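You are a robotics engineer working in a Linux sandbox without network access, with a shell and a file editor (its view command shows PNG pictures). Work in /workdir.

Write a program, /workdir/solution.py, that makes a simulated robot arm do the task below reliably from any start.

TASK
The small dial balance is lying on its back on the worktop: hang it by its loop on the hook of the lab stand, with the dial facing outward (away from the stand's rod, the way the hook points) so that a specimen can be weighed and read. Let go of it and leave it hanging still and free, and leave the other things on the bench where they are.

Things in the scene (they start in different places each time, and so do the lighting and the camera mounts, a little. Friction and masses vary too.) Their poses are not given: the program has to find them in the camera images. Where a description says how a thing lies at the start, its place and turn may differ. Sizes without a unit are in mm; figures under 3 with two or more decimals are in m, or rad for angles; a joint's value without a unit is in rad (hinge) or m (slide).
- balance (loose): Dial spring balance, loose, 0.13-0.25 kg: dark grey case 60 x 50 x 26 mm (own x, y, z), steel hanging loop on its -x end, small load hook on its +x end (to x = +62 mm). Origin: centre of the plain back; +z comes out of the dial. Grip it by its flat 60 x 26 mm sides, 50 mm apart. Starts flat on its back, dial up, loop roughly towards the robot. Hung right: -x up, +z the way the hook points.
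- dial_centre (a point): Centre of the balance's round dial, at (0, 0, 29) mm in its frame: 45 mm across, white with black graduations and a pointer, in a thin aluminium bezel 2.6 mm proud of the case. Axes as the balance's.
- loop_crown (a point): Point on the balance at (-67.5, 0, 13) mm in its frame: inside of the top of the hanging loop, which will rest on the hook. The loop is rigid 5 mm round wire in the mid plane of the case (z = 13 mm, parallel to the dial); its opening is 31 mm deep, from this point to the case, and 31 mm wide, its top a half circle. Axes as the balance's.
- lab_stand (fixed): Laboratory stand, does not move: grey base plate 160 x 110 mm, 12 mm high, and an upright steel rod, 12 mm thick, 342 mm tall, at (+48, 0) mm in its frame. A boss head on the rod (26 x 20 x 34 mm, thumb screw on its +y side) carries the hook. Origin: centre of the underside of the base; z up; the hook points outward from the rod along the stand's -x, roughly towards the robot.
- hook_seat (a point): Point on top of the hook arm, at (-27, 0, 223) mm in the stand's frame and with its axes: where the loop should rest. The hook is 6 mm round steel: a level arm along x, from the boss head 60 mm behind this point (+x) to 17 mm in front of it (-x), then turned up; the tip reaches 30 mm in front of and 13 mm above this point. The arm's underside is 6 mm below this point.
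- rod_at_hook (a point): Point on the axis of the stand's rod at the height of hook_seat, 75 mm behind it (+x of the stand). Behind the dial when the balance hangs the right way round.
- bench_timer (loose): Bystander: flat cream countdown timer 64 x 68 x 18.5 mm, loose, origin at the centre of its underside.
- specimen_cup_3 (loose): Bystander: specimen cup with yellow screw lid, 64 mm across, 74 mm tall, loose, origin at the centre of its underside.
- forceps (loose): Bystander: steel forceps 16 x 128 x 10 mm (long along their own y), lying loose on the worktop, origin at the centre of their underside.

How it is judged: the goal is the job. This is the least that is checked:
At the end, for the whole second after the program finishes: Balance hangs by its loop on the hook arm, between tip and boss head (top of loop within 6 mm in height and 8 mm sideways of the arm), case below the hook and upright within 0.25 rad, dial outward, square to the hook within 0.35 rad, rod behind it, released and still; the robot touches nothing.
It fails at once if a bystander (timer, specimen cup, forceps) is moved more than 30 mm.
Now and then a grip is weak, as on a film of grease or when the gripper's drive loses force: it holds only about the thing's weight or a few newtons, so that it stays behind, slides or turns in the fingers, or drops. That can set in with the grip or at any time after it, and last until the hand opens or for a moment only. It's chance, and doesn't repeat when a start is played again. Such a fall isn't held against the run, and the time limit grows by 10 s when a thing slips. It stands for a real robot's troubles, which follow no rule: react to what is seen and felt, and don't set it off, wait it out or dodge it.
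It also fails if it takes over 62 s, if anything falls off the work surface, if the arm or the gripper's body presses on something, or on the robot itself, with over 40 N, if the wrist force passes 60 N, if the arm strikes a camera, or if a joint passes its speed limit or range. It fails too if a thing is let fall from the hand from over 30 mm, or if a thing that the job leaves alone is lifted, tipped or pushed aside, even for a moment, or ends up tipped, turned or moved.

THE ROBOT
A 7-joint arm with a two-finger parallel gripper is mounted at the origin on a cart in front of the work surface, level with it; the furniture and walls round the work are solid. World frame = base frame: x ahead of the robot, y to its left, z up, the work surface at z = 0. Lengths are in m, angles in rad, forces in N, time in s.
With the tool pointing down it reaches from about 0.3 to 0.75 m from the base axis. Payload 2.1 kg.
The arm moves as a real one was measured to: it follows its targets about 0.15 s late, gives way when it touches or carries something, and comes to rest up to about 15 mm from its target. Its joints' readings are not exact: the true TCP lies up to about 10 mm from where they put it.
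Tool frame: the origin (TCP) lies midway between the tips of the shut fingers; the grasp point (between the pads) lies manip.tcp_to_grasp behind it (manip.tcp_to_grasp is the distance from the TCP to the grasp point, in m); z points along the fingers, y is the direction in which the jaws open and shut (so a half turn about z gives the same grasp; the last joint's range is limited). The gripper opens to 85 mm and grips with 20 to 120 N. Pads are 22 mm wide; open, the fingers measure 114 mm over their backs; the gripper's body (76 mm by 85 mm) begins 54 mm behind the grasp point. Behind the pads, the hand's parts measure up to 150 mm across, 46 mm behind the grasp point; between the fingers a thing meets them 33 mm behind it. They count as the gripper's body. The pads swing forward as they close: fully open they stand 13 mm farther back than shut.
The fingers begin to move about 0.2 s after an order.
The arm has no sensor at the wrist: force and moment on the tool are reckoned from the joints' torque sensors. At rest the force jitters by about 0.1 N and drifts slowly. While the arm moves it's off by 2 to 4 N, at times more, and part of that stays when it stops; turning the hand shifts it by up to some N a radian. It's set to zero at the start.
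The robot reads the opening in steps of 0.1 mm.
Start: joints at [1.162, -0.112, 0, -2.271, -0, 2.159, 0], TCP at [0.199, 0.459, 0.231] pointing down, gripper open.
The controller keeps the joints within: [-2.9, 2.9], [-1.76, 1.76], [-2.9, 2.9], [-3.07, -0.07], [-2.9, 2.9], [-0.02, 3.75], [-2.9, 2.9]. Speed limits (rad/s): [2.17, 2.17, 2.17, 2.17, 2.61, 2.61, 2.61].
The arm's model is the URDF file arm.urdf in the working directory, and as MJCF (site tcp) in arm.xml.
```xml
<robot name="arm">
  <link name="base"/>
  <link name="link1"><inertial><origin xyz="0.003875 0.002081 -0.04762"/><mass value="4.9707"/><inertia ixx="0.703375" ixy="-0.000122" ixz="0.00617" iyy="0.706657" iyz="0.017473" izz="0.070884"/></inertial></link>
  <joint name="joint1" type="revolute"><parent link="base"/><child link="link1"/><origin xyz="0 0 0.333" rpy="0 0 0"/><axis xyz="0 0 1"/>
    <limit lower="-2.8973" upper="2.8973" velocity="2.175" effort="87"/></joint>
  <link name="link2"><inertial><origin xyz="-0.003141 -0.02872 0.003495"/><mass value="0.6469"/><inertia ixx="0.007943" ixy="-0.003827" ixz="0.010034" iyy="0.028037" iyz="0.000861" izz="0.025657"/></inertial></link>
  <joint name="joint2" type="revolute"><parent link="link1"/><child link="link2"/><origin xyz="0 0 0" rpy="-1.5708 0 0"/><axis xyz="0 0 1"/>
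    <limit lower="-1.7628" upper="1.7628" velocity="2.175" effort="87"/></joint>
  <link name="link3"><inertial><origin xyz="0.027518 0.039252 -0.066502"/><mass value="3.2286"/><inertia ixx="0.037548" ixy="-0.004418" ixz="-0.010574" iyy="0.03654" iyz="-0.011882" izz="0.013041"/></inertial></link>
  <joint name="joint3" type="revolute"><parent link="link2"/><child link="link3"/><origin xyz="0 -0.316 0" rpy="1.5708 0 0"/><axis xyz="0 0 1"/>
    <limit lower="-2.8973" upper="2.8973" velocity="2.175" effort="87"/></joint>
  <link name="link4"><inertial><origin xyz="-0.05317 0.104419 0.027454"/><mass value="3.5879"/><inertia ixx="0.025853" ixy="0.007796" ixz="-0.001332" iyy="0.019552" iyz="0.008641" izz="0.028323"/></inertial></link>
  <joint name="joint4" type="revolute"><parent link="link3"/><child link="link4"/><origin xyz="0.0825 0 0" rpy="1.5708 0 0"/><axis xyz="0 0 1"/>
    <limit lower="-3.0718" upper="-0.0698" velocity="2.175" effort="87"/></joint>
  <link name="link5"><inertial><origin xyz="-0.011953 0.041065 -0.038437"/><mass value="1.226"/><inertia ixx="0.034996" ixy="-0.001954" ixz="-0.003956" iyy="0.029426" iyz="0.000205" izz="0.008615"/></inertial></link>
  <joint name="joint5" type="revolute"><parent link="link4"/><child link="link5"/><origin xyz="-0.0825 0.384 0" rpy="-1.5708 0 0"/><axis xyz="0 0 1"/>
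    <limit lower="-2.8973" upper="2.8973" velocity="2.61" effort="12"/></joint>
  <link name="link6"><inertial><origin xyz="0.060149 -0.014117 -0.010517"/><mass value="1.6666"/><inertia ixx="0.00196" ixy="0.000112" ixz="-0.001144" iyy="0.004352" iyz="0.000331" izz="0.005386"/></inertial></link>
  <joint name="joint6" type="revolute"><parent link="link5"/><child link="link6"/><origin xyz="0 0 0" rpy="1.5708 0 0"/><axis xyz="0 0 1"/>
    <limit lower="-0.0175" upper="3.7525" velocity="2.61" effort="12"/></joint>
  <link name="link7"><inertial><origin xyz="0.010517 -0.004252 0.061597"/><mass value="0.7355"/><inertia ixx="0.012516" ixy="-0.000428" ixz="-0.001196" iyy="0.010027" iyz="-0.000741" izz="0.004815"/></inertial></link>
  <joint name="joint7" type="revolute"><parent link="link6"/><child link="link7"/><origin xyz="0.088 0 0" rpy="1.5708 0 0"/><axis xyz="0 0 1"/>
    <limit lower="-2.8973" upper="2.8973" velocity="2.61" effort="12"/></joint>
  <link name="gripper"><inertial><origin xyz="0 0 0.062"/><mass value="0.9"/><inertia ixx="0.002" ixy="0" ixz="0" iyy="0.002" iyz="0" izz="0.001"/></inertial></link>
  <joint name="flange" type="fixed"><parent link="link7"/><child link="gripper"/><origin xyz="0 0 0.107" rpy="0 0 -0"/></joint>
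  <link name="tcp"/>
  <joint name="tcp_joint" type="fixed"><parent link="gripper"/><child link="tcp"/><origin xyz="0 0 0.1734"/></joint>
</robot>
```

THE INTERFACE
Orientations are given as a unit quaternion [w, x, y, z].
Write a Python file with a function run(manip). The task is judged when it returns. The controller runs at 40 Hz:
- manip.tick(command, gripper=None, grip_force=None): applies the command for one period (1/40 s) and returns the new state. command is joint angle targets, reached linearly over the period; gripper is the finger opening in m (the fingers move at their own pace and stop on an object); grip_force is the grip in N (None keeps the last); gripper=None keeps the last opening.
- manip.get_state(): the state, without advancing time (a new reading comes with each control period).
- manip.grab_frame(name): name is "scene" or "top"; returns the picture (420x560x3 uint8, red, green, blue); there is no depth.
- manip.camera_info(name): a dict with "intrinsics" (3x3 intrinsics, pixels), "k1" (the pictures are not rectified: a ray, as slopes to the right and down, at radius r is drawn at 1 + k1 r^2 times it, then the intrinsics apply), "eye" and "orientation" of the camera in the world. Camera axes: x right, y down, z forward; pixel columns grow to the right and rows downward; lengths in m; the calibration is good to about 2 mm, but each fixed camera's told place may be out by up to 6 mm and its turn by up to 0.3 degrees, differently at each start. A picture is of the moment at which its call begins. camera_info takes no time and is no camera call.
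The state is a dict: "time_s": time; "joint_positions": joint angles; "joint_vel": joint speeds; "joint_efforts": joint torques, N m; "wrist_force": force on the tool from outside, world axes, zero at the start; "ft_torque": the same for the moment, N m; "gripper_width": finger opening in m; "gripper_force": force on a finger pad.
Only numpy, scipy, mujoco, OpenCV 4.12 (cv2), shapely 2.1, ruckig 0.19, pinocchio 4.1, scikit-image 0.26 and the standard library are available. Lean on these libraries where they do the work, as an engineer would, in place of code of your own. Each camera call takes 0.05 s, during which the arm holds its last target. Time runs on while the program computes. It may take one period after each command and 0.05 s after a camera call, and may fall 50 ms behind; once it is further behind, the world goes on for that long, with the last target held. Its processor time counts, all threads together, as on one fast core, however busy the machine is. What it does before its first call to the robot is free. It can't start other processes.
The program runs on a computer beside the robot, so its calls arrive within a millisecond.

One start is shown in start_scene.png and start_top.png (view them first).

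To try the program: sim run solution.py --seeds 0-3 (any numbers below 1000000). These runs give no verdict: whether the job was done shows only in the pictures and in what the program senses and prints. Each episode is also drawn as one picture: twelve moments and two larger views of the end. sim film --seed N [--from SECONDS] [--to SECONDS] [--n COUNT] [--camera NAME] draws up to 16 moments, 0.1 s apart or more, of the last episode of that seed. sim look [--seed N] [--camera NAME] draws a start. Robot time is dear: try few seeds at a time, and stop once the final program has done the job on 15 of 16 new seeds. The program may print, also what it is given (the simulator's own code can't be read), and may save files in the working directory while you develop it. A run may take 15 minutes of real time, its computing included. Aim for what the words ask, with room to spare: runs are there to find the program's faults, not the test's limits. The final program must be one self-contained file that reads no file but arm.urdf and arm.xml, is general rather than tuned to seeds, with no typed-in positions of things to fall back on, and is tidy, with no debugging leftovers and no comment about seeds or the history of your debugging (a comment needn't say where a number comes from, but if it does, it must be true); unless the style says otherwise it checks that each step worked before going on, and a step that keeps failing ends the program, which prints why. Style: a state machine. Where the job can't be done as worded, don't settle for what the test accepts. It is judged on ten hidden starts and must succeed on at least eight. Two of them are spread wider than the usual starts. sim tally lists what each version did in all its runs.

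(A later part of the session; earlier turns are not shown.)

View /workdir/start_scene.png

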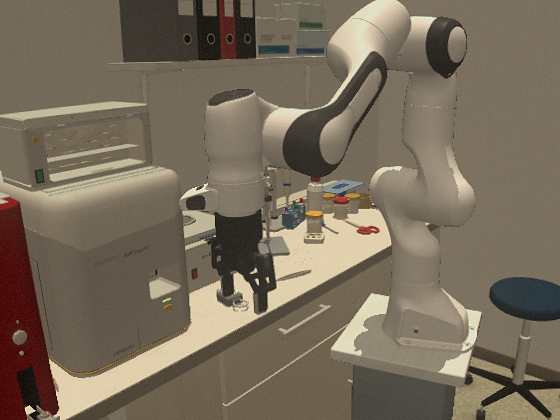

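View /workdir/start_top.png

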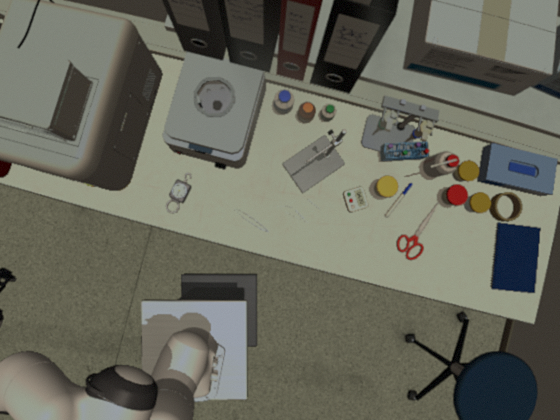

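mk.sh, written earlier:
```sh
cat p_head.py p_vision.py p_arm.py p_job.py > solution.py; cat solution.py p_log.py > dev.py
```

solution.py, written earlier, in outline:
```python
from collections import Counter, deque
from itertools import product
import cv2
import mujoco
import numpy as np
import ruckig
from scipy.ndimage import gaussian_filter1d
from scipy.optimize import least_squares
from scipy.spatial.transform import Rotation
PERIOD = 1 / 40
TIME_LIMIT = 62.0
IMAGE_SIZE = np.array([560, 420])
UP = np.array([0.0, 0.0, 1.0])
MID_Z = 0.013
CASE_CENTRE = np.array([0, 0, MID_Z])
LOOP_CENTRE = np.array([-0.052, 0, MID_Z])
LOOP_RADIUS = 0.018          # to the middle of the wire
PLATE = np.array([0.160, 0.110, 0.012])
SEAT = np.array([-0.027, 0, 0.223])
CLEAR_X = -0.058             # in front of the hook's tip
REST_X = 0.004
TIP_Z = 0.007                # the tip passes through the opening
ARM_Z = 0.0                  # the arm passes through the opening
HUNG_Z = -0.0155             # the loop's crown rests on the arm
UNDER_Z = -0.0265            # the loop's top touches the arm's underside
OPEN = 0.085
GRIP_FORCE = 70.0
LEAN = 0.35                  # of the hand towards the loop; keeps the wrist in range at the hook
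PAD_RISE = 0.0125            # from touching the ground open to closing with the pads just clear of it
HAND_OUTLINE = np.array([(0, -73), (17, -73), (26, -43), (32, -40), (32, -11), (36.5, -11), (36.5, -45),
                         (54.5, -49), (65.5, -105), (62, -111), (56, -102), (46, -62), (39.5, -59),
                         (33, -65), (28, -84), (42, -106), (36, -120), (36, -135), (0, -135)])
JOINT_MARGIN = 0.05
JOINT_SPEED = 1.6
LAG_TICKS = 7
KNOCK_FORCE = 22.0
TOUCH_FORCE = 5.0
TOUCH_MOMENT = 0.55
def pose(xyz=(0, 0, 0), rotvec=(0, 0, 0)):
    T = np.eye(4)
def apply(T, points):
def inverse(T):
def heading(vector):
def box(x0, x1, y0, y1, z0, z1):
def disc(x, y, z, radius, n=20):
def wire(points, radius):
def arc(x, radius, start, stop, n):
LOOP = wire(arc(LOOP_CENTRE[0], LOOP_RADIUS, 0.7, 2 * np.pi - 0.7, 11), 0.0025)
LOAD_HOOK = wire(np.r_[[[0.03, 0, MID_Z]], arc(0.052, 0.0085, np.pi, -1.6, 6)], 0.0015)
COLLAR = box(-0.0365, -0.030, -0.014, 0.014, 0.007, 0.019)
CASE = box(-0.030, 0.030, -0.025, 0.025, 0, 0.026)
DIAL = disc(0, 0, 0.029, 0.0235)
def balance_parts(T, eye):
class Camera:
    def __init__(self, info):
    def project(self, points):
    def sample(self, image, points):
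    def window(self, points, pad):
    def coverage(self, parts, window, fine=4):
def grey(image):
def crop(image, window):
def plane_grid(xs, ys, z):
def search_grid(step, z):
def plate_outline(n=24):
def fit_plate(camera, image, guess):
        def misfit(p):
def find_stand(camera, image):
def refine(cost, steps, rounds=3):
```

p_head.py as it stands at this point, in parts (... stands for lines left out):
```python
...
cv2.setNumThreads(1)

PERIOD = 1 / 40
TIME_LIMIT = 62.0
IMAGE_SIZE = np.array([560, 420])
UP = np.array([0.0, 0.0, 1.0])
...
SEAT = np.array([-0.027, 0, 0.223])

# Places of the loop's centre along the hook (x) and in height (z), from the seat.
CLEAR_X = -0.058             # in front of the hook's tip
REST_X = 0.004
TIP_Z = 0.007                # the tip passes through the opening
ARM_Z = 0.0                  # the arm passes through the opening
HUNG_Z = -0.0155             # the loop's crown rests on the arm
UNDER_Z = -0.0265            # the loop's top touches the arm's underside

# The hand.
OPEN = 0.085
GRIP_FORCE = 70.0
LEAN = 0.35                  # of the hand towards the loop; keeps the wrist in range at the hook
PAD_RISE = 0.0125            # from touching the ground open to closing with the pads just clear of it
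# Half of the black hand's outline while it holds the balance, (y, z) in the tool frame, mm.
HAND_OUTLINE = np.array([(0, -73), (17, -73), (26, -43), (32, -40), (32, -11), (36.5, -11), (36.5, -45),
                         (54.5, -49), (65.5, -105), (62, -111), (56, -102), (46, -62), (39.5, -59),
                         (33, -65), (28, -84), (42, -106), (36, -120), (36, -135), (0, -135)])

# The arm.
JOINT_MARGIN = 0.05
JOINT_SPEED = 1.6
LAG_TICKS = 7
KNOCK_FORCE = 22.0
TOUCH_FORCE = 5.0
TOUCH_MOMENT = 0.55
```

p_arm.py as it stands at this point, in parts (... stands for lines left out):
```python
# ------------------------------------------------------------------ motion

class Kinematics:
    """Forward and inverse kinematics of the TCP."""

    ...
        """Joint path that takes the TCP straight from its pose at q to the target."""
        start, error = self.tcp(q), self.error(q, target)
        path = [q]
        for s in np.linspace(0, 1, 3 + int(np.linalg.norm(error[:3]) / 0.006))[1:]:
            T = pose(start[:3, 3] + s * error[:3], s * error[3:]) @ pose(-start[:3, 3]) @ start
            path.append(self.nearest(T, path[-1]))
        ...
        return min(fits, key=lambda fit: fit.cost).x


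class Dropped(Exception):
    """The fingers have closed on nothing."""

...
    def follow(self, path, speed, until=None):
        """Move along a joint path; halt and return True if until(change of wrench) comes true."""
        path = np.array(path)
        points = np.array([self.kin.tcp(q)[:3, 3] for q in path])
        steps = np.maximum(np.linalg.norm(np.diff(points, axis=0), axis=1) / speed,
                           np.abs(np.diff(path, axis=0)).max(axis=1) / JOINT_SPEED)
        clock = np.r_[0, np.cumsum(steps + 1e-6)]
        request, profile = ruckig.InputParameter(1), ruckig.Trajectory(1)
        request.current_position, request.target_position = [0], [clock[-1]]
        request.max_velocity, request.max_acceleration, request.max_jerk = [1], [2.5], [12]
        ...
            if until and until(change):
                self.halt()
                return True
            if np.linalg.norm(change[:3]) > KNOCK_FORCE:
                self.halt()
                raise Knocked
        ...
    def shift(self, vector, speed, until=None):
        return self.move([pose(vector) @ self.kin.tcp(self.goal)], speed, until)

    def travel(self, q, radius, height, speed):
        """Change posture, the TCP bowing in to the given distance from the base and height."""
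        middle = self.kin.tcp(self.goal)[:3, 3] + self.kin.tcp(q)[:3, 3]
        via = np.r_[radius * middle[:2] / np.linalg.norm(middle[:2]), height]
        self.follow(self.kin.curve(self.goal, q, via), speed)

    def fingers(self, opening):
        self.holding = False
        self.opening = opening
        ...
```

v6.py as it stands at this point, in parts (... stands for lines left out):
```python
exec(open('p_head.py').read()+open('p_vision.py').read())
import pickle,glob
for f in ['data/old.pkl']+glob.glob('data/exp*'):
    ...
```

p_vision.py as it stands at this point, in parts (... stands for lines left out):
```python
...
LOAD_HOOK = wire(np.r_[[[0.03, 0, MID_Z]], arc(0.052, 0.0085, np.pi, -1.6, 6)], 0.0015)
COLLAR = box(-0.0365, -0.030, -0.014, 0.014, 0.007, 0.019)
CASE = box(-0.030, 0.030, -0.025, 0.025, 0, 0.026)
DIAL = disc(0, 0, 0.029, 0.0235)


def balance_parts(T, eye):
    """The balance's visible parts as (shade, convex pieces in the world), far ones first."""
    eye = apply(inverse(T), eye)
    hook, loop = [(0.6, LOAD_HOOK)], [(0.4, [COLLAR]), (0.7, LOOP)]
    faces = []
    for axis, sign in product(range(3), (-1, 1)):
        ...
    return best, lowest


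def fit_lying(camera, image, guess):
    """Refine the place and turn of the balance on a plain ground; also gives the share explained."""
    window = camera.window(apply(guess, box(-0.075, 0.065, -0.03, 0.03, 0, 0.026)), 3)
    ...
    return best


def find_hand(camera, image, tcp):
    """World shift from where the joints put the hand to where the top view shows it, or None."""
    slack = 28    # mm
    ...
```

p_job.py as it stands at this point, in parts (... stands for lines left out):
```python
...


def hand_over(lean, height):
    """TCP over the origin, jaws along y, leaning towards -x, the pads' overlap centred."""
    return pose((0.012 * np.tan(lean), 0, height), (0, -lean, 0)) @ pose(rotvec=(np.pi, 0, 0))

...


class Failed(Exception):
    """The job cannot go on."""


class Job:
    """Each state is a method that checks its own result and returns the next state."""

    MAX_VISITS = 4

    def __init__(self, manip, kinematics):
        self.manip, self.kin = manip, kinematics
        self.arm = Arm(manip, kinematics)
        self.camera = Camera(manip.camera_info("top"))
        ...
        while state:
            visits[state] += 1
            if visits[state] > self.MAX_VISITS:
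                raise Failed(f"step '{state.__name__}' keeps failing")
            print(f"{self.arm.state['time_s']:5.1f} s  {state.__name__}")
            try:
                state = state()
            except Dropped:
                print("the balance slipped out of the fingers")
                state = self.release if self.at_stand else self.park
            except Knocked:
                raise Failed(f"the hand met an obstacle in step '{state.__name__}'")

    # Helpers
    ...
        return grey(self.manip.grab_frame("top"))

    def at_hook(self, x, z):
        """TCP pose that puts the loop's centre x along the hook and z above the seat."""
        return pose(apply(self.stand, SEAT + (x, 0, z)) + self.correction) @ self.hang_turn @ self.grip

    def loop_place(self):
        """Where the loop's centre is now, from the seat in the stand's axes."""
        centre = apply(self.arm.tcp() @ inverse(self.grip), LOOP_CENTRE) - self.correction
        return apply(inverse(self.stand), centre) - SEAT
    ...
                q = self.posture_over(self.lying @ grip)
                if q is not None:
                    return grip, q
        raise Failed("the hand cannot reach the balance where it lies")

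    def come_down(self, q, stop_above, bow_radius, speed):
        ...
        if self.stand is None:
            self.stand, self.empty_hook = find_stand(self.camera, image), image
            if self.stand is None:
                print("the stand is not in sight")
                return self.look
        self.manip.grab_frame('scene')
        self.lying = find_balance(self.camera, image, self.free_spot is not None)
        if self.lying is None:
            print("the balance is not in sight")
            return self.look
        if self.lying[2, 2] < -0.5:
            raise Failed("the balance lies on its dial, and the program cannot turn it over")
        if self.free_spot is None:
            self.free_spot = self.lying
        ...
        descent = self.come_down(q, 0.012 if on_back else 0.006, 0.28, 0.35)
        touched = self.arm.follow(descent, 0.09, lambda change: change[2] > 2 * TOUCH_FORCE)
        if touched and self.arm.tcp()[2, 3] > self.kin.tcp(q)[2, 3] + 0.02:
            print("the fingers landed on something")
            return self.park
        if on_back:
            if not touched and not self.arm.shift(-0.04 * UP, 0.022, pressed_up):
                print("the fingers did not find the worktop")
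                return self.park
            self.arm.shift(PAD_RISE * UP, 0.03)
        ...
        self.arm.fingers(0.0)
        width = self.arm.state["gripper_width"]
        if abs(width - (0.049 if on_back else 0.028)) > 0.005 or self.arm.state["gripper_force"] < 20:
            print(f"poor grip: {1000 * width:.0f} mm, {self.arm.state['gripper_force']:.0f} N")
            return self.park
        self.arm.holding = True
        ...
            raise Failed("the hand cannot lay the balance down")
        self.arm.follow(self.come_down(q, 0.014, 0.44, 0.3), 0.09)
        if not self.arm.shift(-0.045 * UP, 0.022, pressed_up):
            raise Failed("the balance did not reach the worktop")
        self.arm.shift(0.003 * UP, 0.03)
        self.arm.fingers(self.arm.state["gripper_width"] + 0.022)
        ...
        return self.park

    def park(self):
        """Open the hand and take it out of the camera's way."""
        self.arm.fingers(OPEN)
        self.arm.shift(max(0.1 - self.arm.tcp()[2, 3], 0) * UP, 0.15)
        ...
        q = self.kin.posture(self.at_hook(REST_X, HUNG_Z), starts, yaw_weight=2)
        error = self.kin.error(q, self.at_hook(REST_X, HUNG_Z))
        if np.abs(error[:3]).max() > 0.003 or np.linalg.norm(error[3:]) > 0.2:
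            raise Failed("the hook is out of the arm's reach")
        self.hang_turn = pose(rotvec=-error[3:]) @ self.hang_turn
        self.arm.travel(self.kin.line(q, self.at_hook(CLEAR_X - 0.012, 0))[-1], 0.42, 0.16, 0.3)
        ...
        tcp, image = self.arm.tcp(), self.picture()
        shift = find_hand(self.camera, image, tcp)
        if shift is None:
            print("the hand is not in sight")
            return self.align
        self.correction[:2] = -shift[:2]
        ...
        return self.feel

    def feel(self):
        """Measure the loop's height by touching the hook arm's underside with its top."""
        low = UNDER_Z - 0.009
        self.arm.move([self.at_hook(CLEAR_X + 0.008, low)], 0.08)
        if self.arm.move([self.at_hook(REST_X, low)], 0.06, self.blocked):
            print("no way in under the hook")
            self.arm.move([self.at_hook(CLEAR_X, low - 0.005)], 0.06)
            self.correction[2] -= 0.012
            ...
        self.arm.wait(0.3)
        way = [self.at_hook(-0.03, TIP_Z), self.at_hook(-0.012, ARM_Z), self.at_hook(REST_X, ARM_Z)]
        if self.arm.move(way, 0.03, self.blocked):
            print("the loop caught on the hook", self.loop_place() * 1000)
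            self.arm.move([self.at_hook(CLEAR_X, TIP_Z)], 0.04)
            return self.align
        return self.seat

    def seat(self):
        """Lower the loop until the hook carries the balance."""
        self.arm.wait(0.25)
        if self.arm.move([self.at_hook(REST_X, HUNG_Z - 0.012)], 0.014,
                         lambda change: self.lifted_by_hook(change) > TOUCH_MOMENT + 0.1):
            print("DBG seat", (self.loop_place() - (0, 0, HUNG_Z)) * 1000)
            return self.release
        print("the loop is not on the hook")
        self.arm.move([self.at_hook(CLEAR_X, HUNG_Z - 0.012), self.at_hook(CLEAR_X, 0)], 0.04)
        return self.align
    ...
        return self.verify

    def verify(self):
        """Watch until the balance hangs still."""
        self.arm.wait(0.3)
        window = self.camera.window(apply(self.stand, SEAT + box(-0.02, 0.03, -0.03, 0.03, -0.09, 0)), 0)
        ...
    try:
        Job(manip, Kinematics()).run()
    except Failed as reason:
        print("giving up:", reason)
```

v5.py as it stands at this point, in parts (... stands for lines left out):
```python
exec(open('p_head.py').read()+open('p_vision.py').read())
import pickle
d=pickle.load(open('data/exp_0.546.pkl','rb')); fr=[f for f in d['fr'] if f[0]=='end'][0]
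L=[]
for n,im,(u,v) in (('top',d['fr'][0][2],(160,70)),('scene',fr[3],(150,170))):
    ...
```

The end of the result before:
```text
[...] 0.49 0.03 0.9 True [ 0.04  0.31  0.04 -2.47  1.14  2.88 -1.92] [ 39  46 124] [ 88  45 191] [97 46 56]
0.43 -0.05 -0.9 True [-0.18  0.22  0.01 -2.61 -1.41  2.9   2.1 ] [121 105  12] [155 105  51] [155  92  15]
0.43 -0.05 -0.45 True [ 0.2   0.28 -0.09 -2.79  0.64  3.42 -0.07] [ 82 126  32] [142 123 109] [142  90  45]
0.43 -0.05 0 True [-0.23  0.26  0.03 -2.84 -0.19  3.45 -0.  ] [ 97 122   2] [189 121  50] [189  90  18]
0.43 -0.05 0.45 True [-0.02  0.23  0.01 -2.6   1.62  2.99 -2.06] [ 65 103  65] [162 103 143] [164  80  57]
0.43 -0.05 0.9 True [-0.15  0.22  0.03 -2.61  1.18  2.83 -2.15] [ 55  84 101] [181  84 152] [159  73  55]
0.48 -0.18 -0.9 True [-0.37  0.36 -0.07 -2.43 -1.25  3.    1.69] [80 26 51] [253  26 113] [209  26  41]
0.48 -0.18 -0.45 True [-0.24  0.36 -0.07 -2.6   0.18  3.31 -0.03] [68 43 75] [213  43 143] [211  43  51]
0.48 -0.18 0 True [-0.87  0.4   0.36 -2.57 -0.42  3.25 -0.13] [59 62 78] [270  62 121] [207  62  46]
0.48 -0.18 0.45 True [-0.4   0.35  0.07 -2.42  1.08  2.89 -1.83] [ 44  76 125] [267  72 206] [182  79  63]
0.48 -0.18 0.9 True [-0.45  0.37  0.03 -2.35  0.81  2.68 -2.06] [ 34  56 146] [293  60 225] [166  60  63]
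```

```bash
cd /workdir; python3 - <<'E'
s=open('p_head.py').read()
s=s.replace('''CLEAR_X = -0.058             # in front of the hook's tip
''','''CLEAR_X = -0.056             # in front of the hook's tip
''').replace("UNDER_Z = -0.0265 ","UNDER_Z = -0.0257 ").replace('''underside
''','''underside
RECLINE = 0.3                # until threaded: the camera sees the dial, and a fall tends to end dial up

# Keep-out boxes for the two bench machines, measured in the pictures: near right corner, size.
BENCH_YAW = -0.25
MACHINES = [((0.478, 0.205), (0.45, 0.45, 0.42)), ((0.555, -0.147), (0.30, 0.235, 0.14))]
''').replace("KNOCK_FORCE = 22.0","KNOCK_FORCE = 28.0").replace("GRIP_FORCE = 70.0\n","GRIP_FORCE = 70.0\nWEAK_FORCE = 45.0\n")
s=s.replace('''
# The arm.''','''# Balls that cover the hand and the last link, (x, y, z, radius) in the tool frame.
HAND_BALLS = np.array([(0, y, -0.02, 0.015) for y in (-0.045, 0.045)]
                      + [(0, y, z, 0.02) for y in (-0.053, 0.053) for z in (-0.065, -0.1)]
                      + [(0, 0, z, 0.043) for z in (-0.11, -0.15)] + [(0.045, 0.045, -0.2, 0.03)]
                      + [(0, 0, z, 0.05) for z in (-0.2, -0.24, -0.28, -0.32)])

# The arm.''')
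open('p_head.py','w').write(s)

s=open('p_arm.py').read()
s=s.replace("3 + int(np.linalg.norm(error[:3]) / 0.006))","3 + int(span(error) / 0.006))")
s=s.replace('''class Kinematics:''','''def span(error):
    """One length for a shift and a turn."""
    return max(np.linalg.norm(error[:3]), 0.1 * np.linalg.norm(error[3:]))


class Kinematics:''')
s=s.replace('''        points = np.array([self.kin.tcp(q)[:3, 3] for q in path])
        steps = np.maximum(np.linalg.norm(np.diff(points, axis=0), axis=1) / speed,
                           np.abs(np.diff(path, axis=0)).max(axis=1) / JOINT_SPEED)
        clock = np.r_[0, np.cumsum(steps + 1e-6)]
''','''        clock = np.cumsum([0] + [max(span(self.kin.error(a, self.kin.tcp(b))) / speed,
                                     np.abs(b - a).max() / JOINT_SPEED, 1e-6)
                                 for a, b in zip(path[:-1], path[1:])])
''')
s=s.replace("if np.linalg.norm(change[:3]) > KNOCK_FORCE:","if np.linalg.norm(self.wrench(2)[:3]) > max(KNOCK_FORCE, np.linalg.norm(before[:3]) + 5):")
a=s.index("    def travel("); b=s.index("    def fingers(")
s=s[:a]+'''    def grip_is_weak(self):
        return self.state["gripper_force"] < WEAK_FORCE

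'''+s[b:]
s=s.replace('''class Dropped(''','''class Workcell:
    """Gaps between the arm and the stand, the bench machines and the arm's own column."""

    def __init__(self, kinematics, stand):
        self.kin = kinematics
        self.steel = apply(stand, np.r_[np.linspace((0.048, 0, 0.02), (0.048, 0, 0.342), 17),
                                        np.linspace((-0.057, 0, 0.23), (0.048, 0, 0.22), 7)])
        self.boxes = [(inverse(pose((*corner, 0), BENCH_YAW * UP)), size) for corner, size in MACHINES]

    def gap(self, centres, radii):
        distances = [np.linalg.norm(centres[:, None] - self.steel, axis=-1).min(axis=1) - 0.006,
                     np.linalg.norm(centres - np.outer(np.minimum(centres[:, 2], 0.4), UP), axis=1) - 0.085]
        for to_box, size in self.boxes:
            local = apply(to_box, centres)
            distances.append(np.linalg.norm(local - np.clip(local, 0, size), axis=1))
        return (np.array(distances) - radii).min()

    def hand_gap(self, tcp):
        """Least gap of the hand while it comes straight down to a pose."""
        return min(self.gap(apply(tcp, HAND_BALLS[:, :3]) + h * UP, HAND_BALLS[:, 3]) for h in (0, 0.035, 0.07))

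    def arm_gap(self, q, holding=False):
        tcp = self.kin.tcp(q)
        wrist, forearm = self.kin.data.body("link6").xpos, self.kin.data.body("link5").xmat.reshape(3, 3)
        centres = np.r_[apply(tcp, HAND_BALLS[:, :3]), [wrist, wrist + 0.075 * forearm[:, 1], tcp[:3, 3]]]
        return self.gap(centres, np.r_[HAND_BALLS[:, 3], 0.06, 0.05, 0.065 if holding else 0.01])

    def route(self, q0, q1, holding):
        """The curve between two postures that keeps best clear; a load stays low over the bench."""
        middle = (self.kin.tcp(q0)[:3, 3] + self.kin.tcp(q1)[:3, 3])[:2]
        radii, height = ((0.46, 0.42, 0.38), 0.16) if holding else ((0.34, 0.28, 0.4, 0.22), 0.22)
        paths = [self.kin.curve(q0, q1, np.r_[r * middle / np.linalg.norm(middle), height]) for r in radii]
        return min(paths, key=lambda path: sum(max(0.05 - self.arm_gap(q, holding), 0) ** 2 for q in path[::2]))


class Dropped(''')
open('p_arm.py','w').write(s)

s=open('p_vision.py').read()
a=s.index("def fit_lying("); b=s.index("def find_hand(")
s=s[:a]+'''def explained(camera, image, empty, T, window):
    """Share of the difference from the empty scene that a balance at T accounts for."""
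    parts = balance_parts(T, camera.eye)
    shares = camera.coverage(parts, window).reshape(-1, len(parts) + 1)
    seen, ground = crop(image, window).ravel(), crop(empty, window).ravel()
    own, shares = seen - shares[:, 0] * ground, shares[:, 1:]
    usual = np.array([shade for shade, _ in parts])
    usual = usual * (shares @ usual) @ own / (np.sum((shares @ usual) ** 2) + 1e-6)
    stiffness = 0.5 * shares.sum(0) + 1    # each part's shade is held near the usual one
    shades = np.linalg.solve(shares.T @ shares + np.diag(stiffness), shares.T @ own + stiffness * usual)
    return 1 - np.sum((own - shares @ shades) ** 2) / np.sum((seen - ground) ** 2 + 4)


def spun(T, x, y, yaw):
    """The balance's pose shifted on the ground and turned about its middle."""
    centre = apply(T, CASE_CENTRE)
    return pose(centre + (x, y, 0), yaw * UP) @ pose(-centre) @ T


def fit_lying(camera, image, empty, guess):
    """Refine the place and turn of the lying balance: (pose, share explained)."""
    window = camera.window(apply(guess, disc(0, 0, MID_Z, 0.075) * (1, 0.5, 1)), 3)
    p, cost = refine(lambda p: -explained(camera, image, empty, spun(guess, *p), window), (0.003, 0.003, 0.06))
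    return spun(guess, *p), -cost


def match_lying(camera, image, attitude, changed=None, margin=3):
    """Best template match for the balance resting in one attitude: (pose, correlation).

    With no margin only the case is matched, which works on any ground.
    """
    step, half = 0.003, 26
    grid, allowed = search_grid(step, 0.02)
    flat = camera.sample(image, grid)
    if changed is not None:
        allowed &= cv2.blur(camera.sample(changed, grid), (17, 17)) > 0.25
    above = Camera({"intrinsics": [[10 / step, 0, half], [0, 10 / step, half], [0, 0, 1]],
                    "k1": 0, "eye": (0, 0, 10), "orientation": (0, 1, 1, 0)})
    window = (np.zeros(2, int), np.full(2, 2 * half + 1))
    best = (attitude, -1)
    for yaw in np.arange(0, 2 * np.pi if margin else np.pi, np.pi / 16):
        T = pose(rotvec=yaw * UP) @ attitude
        parts = balance_parts(T, above.eye)
        shares = above.coverage(parts, window)
        template = (shares @ np.array([1] + [shade for shade, _ in parts])).astype(np.float32)
        if margin:
            mask = cv2.dilate(np.float32(shares[..., 0] < 0.7), np.ones((2 * margin + 1,) * 2))
        else:
            mask = np.float32(above.coverage([(0, [apply(T, CASE)])], window)[..., 1] > 0.5)
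        kernel = mask * (template - np.average(template, weights=mask))
        mean = cv2.filter2D(flat, -1, mask) / mask.sum()
        spread = cv2.filter2D(flat * flat, -1, mask) - mask.sum() * mean ** 2
        score = cv2.filter2D(flat, -1, kernel) / np.sqrt((spread + 25 * mask.sum()) * (kernel ** 2).sum())
        score *= allowed
        cell = np.unravel_index(score.argmax(), score.shape)
        if score[cell] > best[1]:
            best = (pose((*grid[cell][:2], 0)) @ T, score[cell])
    return best


def find_balance(camera, image):
    """The pose of the balance lying on its back and the picture without it, or None."""
    guess, score = match_lying(camera, image, ON_BACK)
    if score < 0.5:
        return None
    outline = camera.project(apply(guess, box(-0.09, 0.08, -0.048, 0.048, 0, 0.02)))
    patch = cv2.fillConvexPoly(np.zeros_like(image), cv2.convexHull(outline.astype(np.int32)), 1) > 0
    empty = np.where(patch, np.percentile(image[patch], 65), image).astype(np.float32)
    return fit_lying(camera, image, empty, guess)[0], empty


def find_fallen_balance(camera, image, empty):
    """The pose of the balance lying in any attitude, or None."""
    changed = np.float32(np.abs(image - empty) > 0.12 * empty + 5)
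    on_back = match_lying(camera, image, ON_BACK, changed, margin=0)[0]
    on_face = match_lying(camera, image, ON_FACE, changed)[0]
    on_side = match_lying(camera, image, ON_SIDES[0], changed)[0]
    window = camera.window(apply(on_back, disc(0, 0, MID_Z, 0.075)), 3)
    guesses = [max((spun(on_back, 0, 0, yaw) for yaw in np.arange(0, 2 * np.pi, np.pi / 16)),
                   key=lambda T: explained(camera, image, empty, T, window)), on_face]
    guesses += [spun(on_side @ inverse(ON_SIDES[0]) @ side, 0, 0, yaw) for side in ON_SIDES for yaw in (0, np.pi)]
    fits = [fit_lying(camera, image, empty, guess) for guess in guesses]
    print("DBG", [(T[:2, 3].round(3).tolist(), round(heading(T[:3, 0]), 2).item(), round(float(e), 3)) for T, e in fits])
    T, share = max(fits, key=lambda fit: fit[1])
    return T if share > 0.35 else None


'''+s[b:]
s=s.replace('''DIAL = disc(0, 0, 0.029, 0.0235)
''','''DIAL = disc(0, 0, 0.029, 0.0235)

ON_BACK = pose()
ON_FACE = pose((0, 0, 0.029), (np.pi, 0, 0))
ON_SIDES = [pose((0, sign * MID_Z, 0.025), (sign * np.pi / 2, 0, 0)) for sign in (1, -1)]
UPRIGHT = pose(rotvec=np.pi * np.array([1, 0, -1]) / np.sqrt(2)) @ pose(-LOOP_CENTRE)
''')
open('p_vision.py','w').write(s)
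E
cat > p_job.py <<'E'
# --------------------------------------------------------------------- job

def hand_over(lean, height):
    """TCP over the origin, jaws along y, leaning towards -x, the pads' overlap centred."""
    return pose((0.012 * np.tan(lean), 0, height), (0, -lean, 0)) @ pose(rotvec=(np.pi, 0, 0))


HANGING_GRIP = hand_over(LEAN, 0.003)    # the TCP in the balance's frame
PARKED = np.array([-1.0, -0.5, 0, -2.65, 0, 2.15, 0])    # joints; the top camera sees the whole bench


def pressed_up(change):
    return change[2] > TOUCH_FORCE


def blocked(change):
    return np.linalg.norm(change[:3]) > 8 or np.linalg.norm(change[3:]) > 1.4


class Failed(Exception):
    """The job cannot go on."""


class Job:
    """Each state is a method that checks its own result and returns the next state.

    look -> grasp -> carry -> align -> feel -> thread -> seat -> release -> verify
    A miss at the hook leads back to align. A lost, weak or awkward grip leads, through lay_down
    if the balance is still held, to park and back to look.
    """

    MAX_VISITS = 4

    def __init__(self, manip, kinematics):
        self.manip, self.kin = manip, kinematics
        self.arm = Arm(manip, kinematics)
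        self.camera = Camera(manip.camera_info("top"))
        self.deadline = TIME_LIMIT
        self.stand = self.workcell = None
        self.empty = None            # the top view without the balance
        self.free_spot = None        # where the balance first lay
        self.lying = None            # the balance's pose on the worktop
        self.grip = None             # the TCP in the balance's frame
        self.hang_turn = None        # the balance's attitude on the hook
        self.correction = np.zeros(3)    # from the loop's true place to where the joints put it
        self.at_stand = False

    def run(self):
        visits = Counter()
        state = self.survey
        while state:
            visits[state] += 1
            if visits[state] > self.MAX_VISITS:
                raise Failed(f"step '{state.__name__}' keeps failing")
            print(f"{self.arm.state['time_s']:5.1f} s  {state.__name__}")
            try:
                state = state()
            except Dropped:
                print("the balance slipped out of the fingers")
                self.deadline = TIME_LIMIT + SLIP_ALLOWANCE
                state = self.park
            except Knocked:
                raise Failed(f"the hand met an obstacle in step '{state.__name__}'") from None

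    # Helpers

    def picture(self):
        return grey(self.manip.grab_frame("top"))

    def at_hook(self, x, z, recline=RECLINE):
        """TCP pose that puts the loop's centre x along the hook and z above the seat."""
        centre = apply(self.stand, SEAT + (x, 0, z)) + self.correction
        return pose(centre) @ self.hang_turn @ pitched(-recline, LOOP_CENTRE) @ self.grip

    def loop_place(self):
        """Where the loop's centre is now, from the seat in the stand's axes."""
        centre = apply(self.arm.tcp() @ inverse(self.grip), LOOP_CENTRE) - self.correction
        return apply(inverse(self.stand), centre) - SEAT

    def lift_moment(self, change):
        """Moment from an upward push on the held balance; it is less noisy than the force."""
        return -change[3:] @ self.stand[:3, 1]

    def travel(self, q, speed):
        self.arm.follow(self.workcell.route(self.arm.goal, q, self.arm.holding), speed)

    def posture_over(self, target):
        """Joints for a hand that points down at the target, or None if it does not fit there."""
        if self.workcell.hand_gap(target) < 0.012:
            return None
        bearing = heading(target[:3, 3])
        roll = np.angle(np.exp(1j * (bearing - heading(np.cross(UP, target[:3, 1])))))
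        starts = np.array([(bearing, 0.2, 0, -2.4, bend, 2.7, roll - bend) for bend in (0, -1, 1)])
        q = self.kin.posture(target, starts, yaw_weight=30)
        return q if span(self.kin.error(q, target)) < 0.003 and self.workcell.arm_gap(q) > 0.005 else None

    def choose_grip(self):
        """(grip, joints): the grip for hanging if it fits, else one to lay the balance elsewhere."""
        on_back = self.lying[2, 2] > 0.5
        to_ground, height = (ON_BACK, 0.003) if on_back else (ON_SIDES[int(self.lying[2, 1] < 0)], 0.024)
        grips = [inverse(to_ground) @ hand_over(lean, height) @ pose(rotvec=spin * UP)
                 for lean in (0, 0.3, -0.3, 0.6, -0.6) for spin in (0, np.pi)]

        def merit(grip):
            tcp = self.lying @ grip
            facing = np.cos(heading(tcp[:3, 0]) - heading(tcp[:3, 3]))
            return min(self.workcell.hand_gap(tcp), 0.03) - 0.02 * tcp[2, 2] + 0.002 * facing
        for grip in [HANGING_GRIP] * int(on_back) + sorted(grips, key=merit, reverse=True):
            q = self.posture_over(self.lying @ grip)
            if q is not None:
                return grip, q
        raise Failed("the hand cannot reach the balance where it lies")

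    def choose_laying(self):
        """Joints that put the balance where it first lay, turned so that the hanging grip fits."""
        attitude = ON_BACK
        if self.lying[2, 2] < 0.5:    # taken from its side: leant past the tipping point
            sign = np.sign(self.lying[2, 1])
            edge = np.array([0, -sign * 0.025, 0])
            attitude = pose(edge, (sign * 0.9, 0, 0)) @ pose(-edge)

        def merit(yaw):
            spot = spun(self.free_spot, 0, 0, yaw)
            ends = apply(spot, [LOOP_CENTRE, -LOOP_CENTRE * (1, 1, -1)])
            return min(self.workcell.hand_gap(spot @ attitude @ self.grip), self.workcell.hand_gap(spot @ HANGING_GRIP),
                       self.workcell.gap(ends, 0.01), 0.03) - 0.003 * abs(yaw)
        for yaw in sorted(np.arange(-8, 8) * np.pi / 8, key=merit, reverse=True):
            spot = spun(self.free_spot, 0, 0, yaw)
            q = self.posture_over(spot @ attitude @ self.grip)
            if q is not None and self.posture_over(spot @ HANGING_GRIP) is not None:
                return q
        raise Failed("there is no room to lay the balance down")

    def come_down(self, q, stop_above):
        """Travel to above a posture and go straight down to just short of it; True if it touched."""
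        near = self.kin.line(q, pose(stop_above * UP) @ self.kin.tcp(q))[-1]
        descent = self.kin.line(near, pose(0.07 * UP) @ self.kin.tcp(q))[::-1]
        self.travel(descent[0], 0.33)
        self.arm.wait(0.2)
        return self.arm.follow(descent, 0.08, lambda change: change[2] > 2 * TOUCH_FORCE)

    def leave_stand(self):
        """Draw the hand straight back from the hook."""
        if self.at_stand:
            self.at_stand = False
            distance = max(self.loop_place()[0] - CLEAR_X + 0.006, 0.01)
            self.arm.shift(distance * self.hang_turn[:3, 2], 0.07)

    # States

    def survey(self):
        """Find the stand and the balance from the start posture."""
        image = self.picture()
        self.stand, balance = find_stand(self.camera, image), find_balance(self.camera, image)
        if self.stand is None or balance is None:
            print("the stand is not in sight" if self.stand is None else "the balance is not in sight")
            return self.survey
        self.workcell = Workcell(self.kin, self.stand)
        self.free_spot, self.empty = balance
        self.lying = self.free_spot
        return self.grasp

    def look(self):
        """Find the balance again, however it has come to lie."""
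        self.lying = find_fallen_balance(self.camera, self.picture(), self.empty)
        if self.lying is None:
            print("the balance is not in sight on the worktop")
            return self.look
        if self.lying[2, 2] < -0.5:
            raise Failed("the balance lies on its dial, and the program cannot turn it over")
        return self.grasp

    def grasp(self):
        self.grip, q = self.choose_grip()
        on_back = self.lying[2, 2] > 0.5
        self.arm.opening = OPEN if on_back else 0.065
        touched = self.come_down(q, 0.012 if on_back else 0)
        if touched and self.arm.tcp()[2, 3] > self.kin.tcp(q)[2, 3] + 0.014:
            print("the fingers landed on something")
            return self.park
        if on_back:
            if not touched and not self.arm.shift(-0.04 * UP, 0.022, pressed_up):
                print("the fingers did not find the worktop")
                return self.park
            self.arm.shift(PAD_RISE * UP, 0.03)
        self.arm.wait(0.3)
        self.arm.fingers(0.0)
        width = self.arm.state["gripper_width"]
        if abs(width - (0.049 if on_back else 0.028)) > 0.005 or self.arm.grip_is_weak():
            print(f"poor grip: {1000 * width:.0f} mm, {self.arm.state['gripper_force']:.0f} N")
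            return self.park
        self.arm.holding = True
        ground = self.arm.tcp()
        if self.arm.shift(0.06 * UP, 0.1, lambda _: self.arm.grip_is_weak()):
            print("the grip has gone weak")
            self.arm.move([ground], 0.06, pressed_up)
            return self.park
        return self.carry if self.grip is HANGING_GRIP else self.lay_down

    def lay_down(self):
        """Put the balance on its back, for a new grip."""
        self.leave_stand()
        if not self.come_down(self.choose_laying(), 0.02) and not self.arm.shift(-0.05 * UP, 0.025, pressed_up):
            raise Failed("the balance did not reach the worktop")
        self.arm.shift(0.002 * UP, 0.03)
        self.arm.fingers(self.arm.state["gripper_width"] + 0.022)
        self.arm.shift(-0.04 * self.arm.tcp()[:3, 2], 0.07)
        return self.park

    def park(self):
        """Open the hand and take it out of the camera's way."""
        self.arm.fingers(OPEN)
        self.leave_stand()
        if self.arm.tcp()[2, 3] < 0.07:
            self.arm.shift((0.08 - self.arm.tcp()[2, 3]) * UP, 0.15)
        self.travel(PARKED, 0.45)
        return self.look

    def carry(self):
        """Roll the balance loop up on the way to the front of the hook."""
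        self.correction = np.zeros(3)
        self.hang_turn = pose(rotvec=heading(self.stand[:3, 0]) * UP) @ UPRIGHT
        hung, bearing = self.at_hook(REST_X, HUNG_Z, 0), heading(self.stand[:3, 3])
        starts = np.array([(bearing, 0.2, 0, -2.5, flip, 2.3, 0) for flip in (-2.5, 2.5)])
        q = self.kin.posture(hung, starts, yaw_weight=2)
        error = self.kin.error(q, hung)
        if np.abs(error[:3]).max() > 0.003 or np.linalg.norm(error[3:]) > 0.2:
            raise Failed("the hook is out of the arm's reach")
        self.hang_turn = pose(rotvec=-error[3:]) @ self.hang_turn
        self.travel(self.kin.line(q, self.at_hook(CLEAR_X - 0.014, 0))[-1], 0.3)
        self.at_stand = True
        return self.align

    def align(self):
        """Measure by camera where the hand really is, and how the balance sits in it."""
        self.arm.wait(0.35)
        if self.arm.grip_is_weak():
            print("the grip has gone weak")
            return self.lay_down
        tcp, image = self.arm.tcp(), self.picture()
        shift = find_hand(self.camera, image, tcp)
        if shift is None:
            print("the hand is not in sight")
            return self.align
        self.correction[:2] = -shift[:2]
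        print("DBG shift", (shift @ self.stand[:3, :3] * 1000).round(1))
        return self.feel

    def feel(self):
        """Measure the loop's height by touching the hook arm's underside with its top."""
        low = UNDER_Z - 0.009
        if self.arm.move([self.at_hook(CLEAR_X + 0.008, low), self.at_hook(REST_X - 0.004, low)], 0.06, blocked):
            print("no way in under the hook")
            self.correction[2] -= 0.012
            self.arm.move([self.at_hook(CLEAR_X, low)], 0.06)
            return self.feel
        self.arm.wait(0.25)
        touched = self.arm.shift(0.055 * UP, 0.018, lambda change: self.lift_moment(change) < -TOUCH_MOMENT
                                 or self.arm.grip_is_weak())
        if not touched or self.arm.grip_is_weak():
            print("the loop did not feel the hook")
            self.arm.shift(-0.006 * UP, 0.05)
            self.leave_stand()
            return self.lay_down
        print("DBG under", (self.loop_place() - (0, 0, UNDER_Z)) * 1000)
        self.correction[2] += self.loop_place()[2] - UNDER_Z
        way = [(REST_X - 0.008, UNDER_Z - 0.007), (CLEAR_X + 0.02, UNDER_Z - 0.004),
               (CLEAR_X, UNDER_Z + 0.004), (CLEAR_X, TIP_Z)]
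        self.arm.move([self.at_hook(x, z) for x, z in way], 0.06)
        return self.thread

    def thread(self):
        """Pass the loop over the hook's tip, then bring the balance upright."""
        self.arm.wait(0.3)
        way = [self.at_hook(-0.03, TIP_Z), self.at_hook(-0.012, ARM_Z), self.at_hook(-0.004, ARM_Z)]
        if self.arm.move(way, 0.032, blocked):
            print("the loop caught on the hook")
            self.arm.move([self.at_hook(CLEAR_X - 0.014, TIP_Z)], 0.04)
            return self.align
        self.arm.move([self.at_hook(REST_X, ARM_Z - 0.003, 0)], 0.035)
        return self.seat

    def seat(self):
        """Lower the loop until the hook carries the balance."""
        self.arm.wait(0.3)
        before = self.arm.wrench()
        carried = self.arm.move([self.at_hook(REST_X, HUNG_Z - 0.012, 0)], 0.014,
                                lambda change: self.lift_moment(change) > TOUCH_MOMENT + 0.1)
        # In a weak grip the balance slides up instead, and little more than its weight comes off.
        if carried or self.lift_moment(self.arm.wrench() - before) > 0.35:
            print("DBG seat", (self.loop_place() - (0, 0, HUNG_Z)) * 1000)
            return self.release
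        print("the loop is not on the hook")
        self.arm.move([self.at_hook(CLEAR_X - 0.014, HUNG_Z - 0.012, 0), self.at_hook(CLEAR_X - 0.014, 0)], 0.05)
        return self.align

    def release(self):
        self.arm.halt()
        self.arm.fingers(0.08)
        if self.arm.state["gripper_width"] < 0.07:
            print("the fingers did not open")
            return self.release
        self.leave_stand()
        return self.verify

    def verify(self):
        """Watch until the balance hangs still."""
        self.arm.wait(0.3)
        window = self.camera.window(apply(self.stand, SEAT + box(-0.02, 0.03, -0.03, 0.03, -0.09, 0)), 0)
        views = deque(maxlen=8)
        while self.arm.state["time_s"] < self.deadline - 2:
            image = self.picture()
            views.append(crop(image, window))
            if len(views) == views.maxlen and np.ptp(views, axis=0).max() < 14:
                break
            self.arm.wait(0.125, trimming=False)
        print("done")
        return None


def run(manip):
    try:
        Job(manip, Kinematics()).run()
    except Failed as reason:
        print("giving up:", reason)
E
python3 - <<'E'
s=open('p_vision.py').read()
s=s.replace('''def box(''','''def pitched(angle, pivot):
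    """A turn about the y axis through a point."""
    return pose(pivot, (0, angle, 0)) @ pose(-pivot)


def box(''',1)
open('p_vision.py','w').write(s)
E
sed -i 's/^TIME_LIMIT = 62.0/TIME_LIMIT = 62.0\nSLIP_ALLOWANCE = 10.0/' p_head.py; sh mk.sh
cat > t2.py <<'E'
from solution import *
import pickle,glob,time,sys
print(apply(UPRIGHT@pitched(-.3,LOOP_CENTRE),[[0,0,.013]]))
L=[]
for f in ['data/r_0.511_-0.416.pkl','data/exp_0.546.pkl']+sorted(glob.glob('data/t_*')+glob.glob('data/d_*')):
    d=pickle.load(open(f,'rb')); cam=Camera(d['info']['top']); B,empty=find_balance(cam,grey(d['fr'][0][2]))
    fr=[x for x in d['fr'][1:] if x[0] in('look','align_',)]+([d['fr'][-1]] if 'exp' in f else [d['fr'][-2]] if '/t_' in f and len(d['fr'])>3 else [])
    for x in fr:
        print(f); t=time.process_time(); T=find_fallen_balance(cam,grey(x[2]),empty); print('  ',None if T is None else T[2,:3].round(1),round(time.process_time()-t,1))
        if T is None: continue
        uv=cam.project(apply(T,[[0,0,.029],*CASE,*arc(-.052,.018,1,5.3,7)])); o=uv[0].astype(int)-37
        a=cv2.resize(x[2][o[1]:o[1]+75,o[0]:o[0]+75,::-1],None,fx=5,fy=5,interpolation=cv2.INTER_CUBIC)
        for i,p in enumerate((uv-o+.5)*5-.5): cv2.circle(a,tuple(np.round(p).astype(int).tolist()),2,(0,0,255) if i else (255,0,0),-1)
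        L.append(a)
while len(L)%5:L.append(L[0]*0)
cv2.imwrite('a.png',np.vstack([np.hstack(L[i:i+5]) for i in range(0,len(L),5)]))
E
OMP_NUM_THREADS=1 python3 t2.py
```

View /workdir/a.png

```text
[[-1.53670507e-02 -5.63257204e-18 -4.96774974e-02]]
Traceback (most recent call last):
  File "/workdir/t2.py", line 6, in <module>
    d=pickle.load(open(f,'rb')); cam=Camera(d['info']['top']); B,empty=find_balance(cam,grey(d['fr'][0][2]))
                                                                       ~~~~~~~~~~~~^^^^^^^^^^^^^^^^^^^^^^^^^
  File "/workdir/solution.py", line 358, in find_balance
    return fit_lying(camera, image, empty, guess)[0], empty
           ~~~~~~~~~^^^^^^^^^^^^^^^^^^^^^^^^^^^^^
  File "/workdir/solution.py", line 312, in fit_lying
    p, cost = refine(lambda p: -explained(camera, image, empty, spun(guess, *p), window), (0.003, 0.003, 0.06))
              ~~~~~~^^^^^^^^^^^^^^^^^^^^^^^^^^^^^^^^^^^^^^^^^^^^^^^^^^^^^^^^^^^^^^^^^^^^^^^^^^^^^^^^^^^^^^^^^^^
  File "/workdir/solution.py", line 277, in refine
    lowest = cost(best)
  File "/workdir/solution.py", line 312, in <lambda>
    p, cost = refine(lambda p: -explained(camera, image, empty, spun(guess, *p), window), (0.003, 0.003, 0.06))
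                                ~~~~~~~~~^^^^^^^^^^^^^^^^^^^^^^^^^^^^^^^^^^^^^^^^^^^^^^^
  File "/workdir/solution.py", line 297, in explained
    usual = usual * (shares @ usual) @ own / (np.sum((shares @ usual) ** 2) + 1e-6)
            ~~~~~~^~~~~~~~~~~~~~~~~~
ValueError: operands could not be broadcast together with shapes (7,) (1870,)
```

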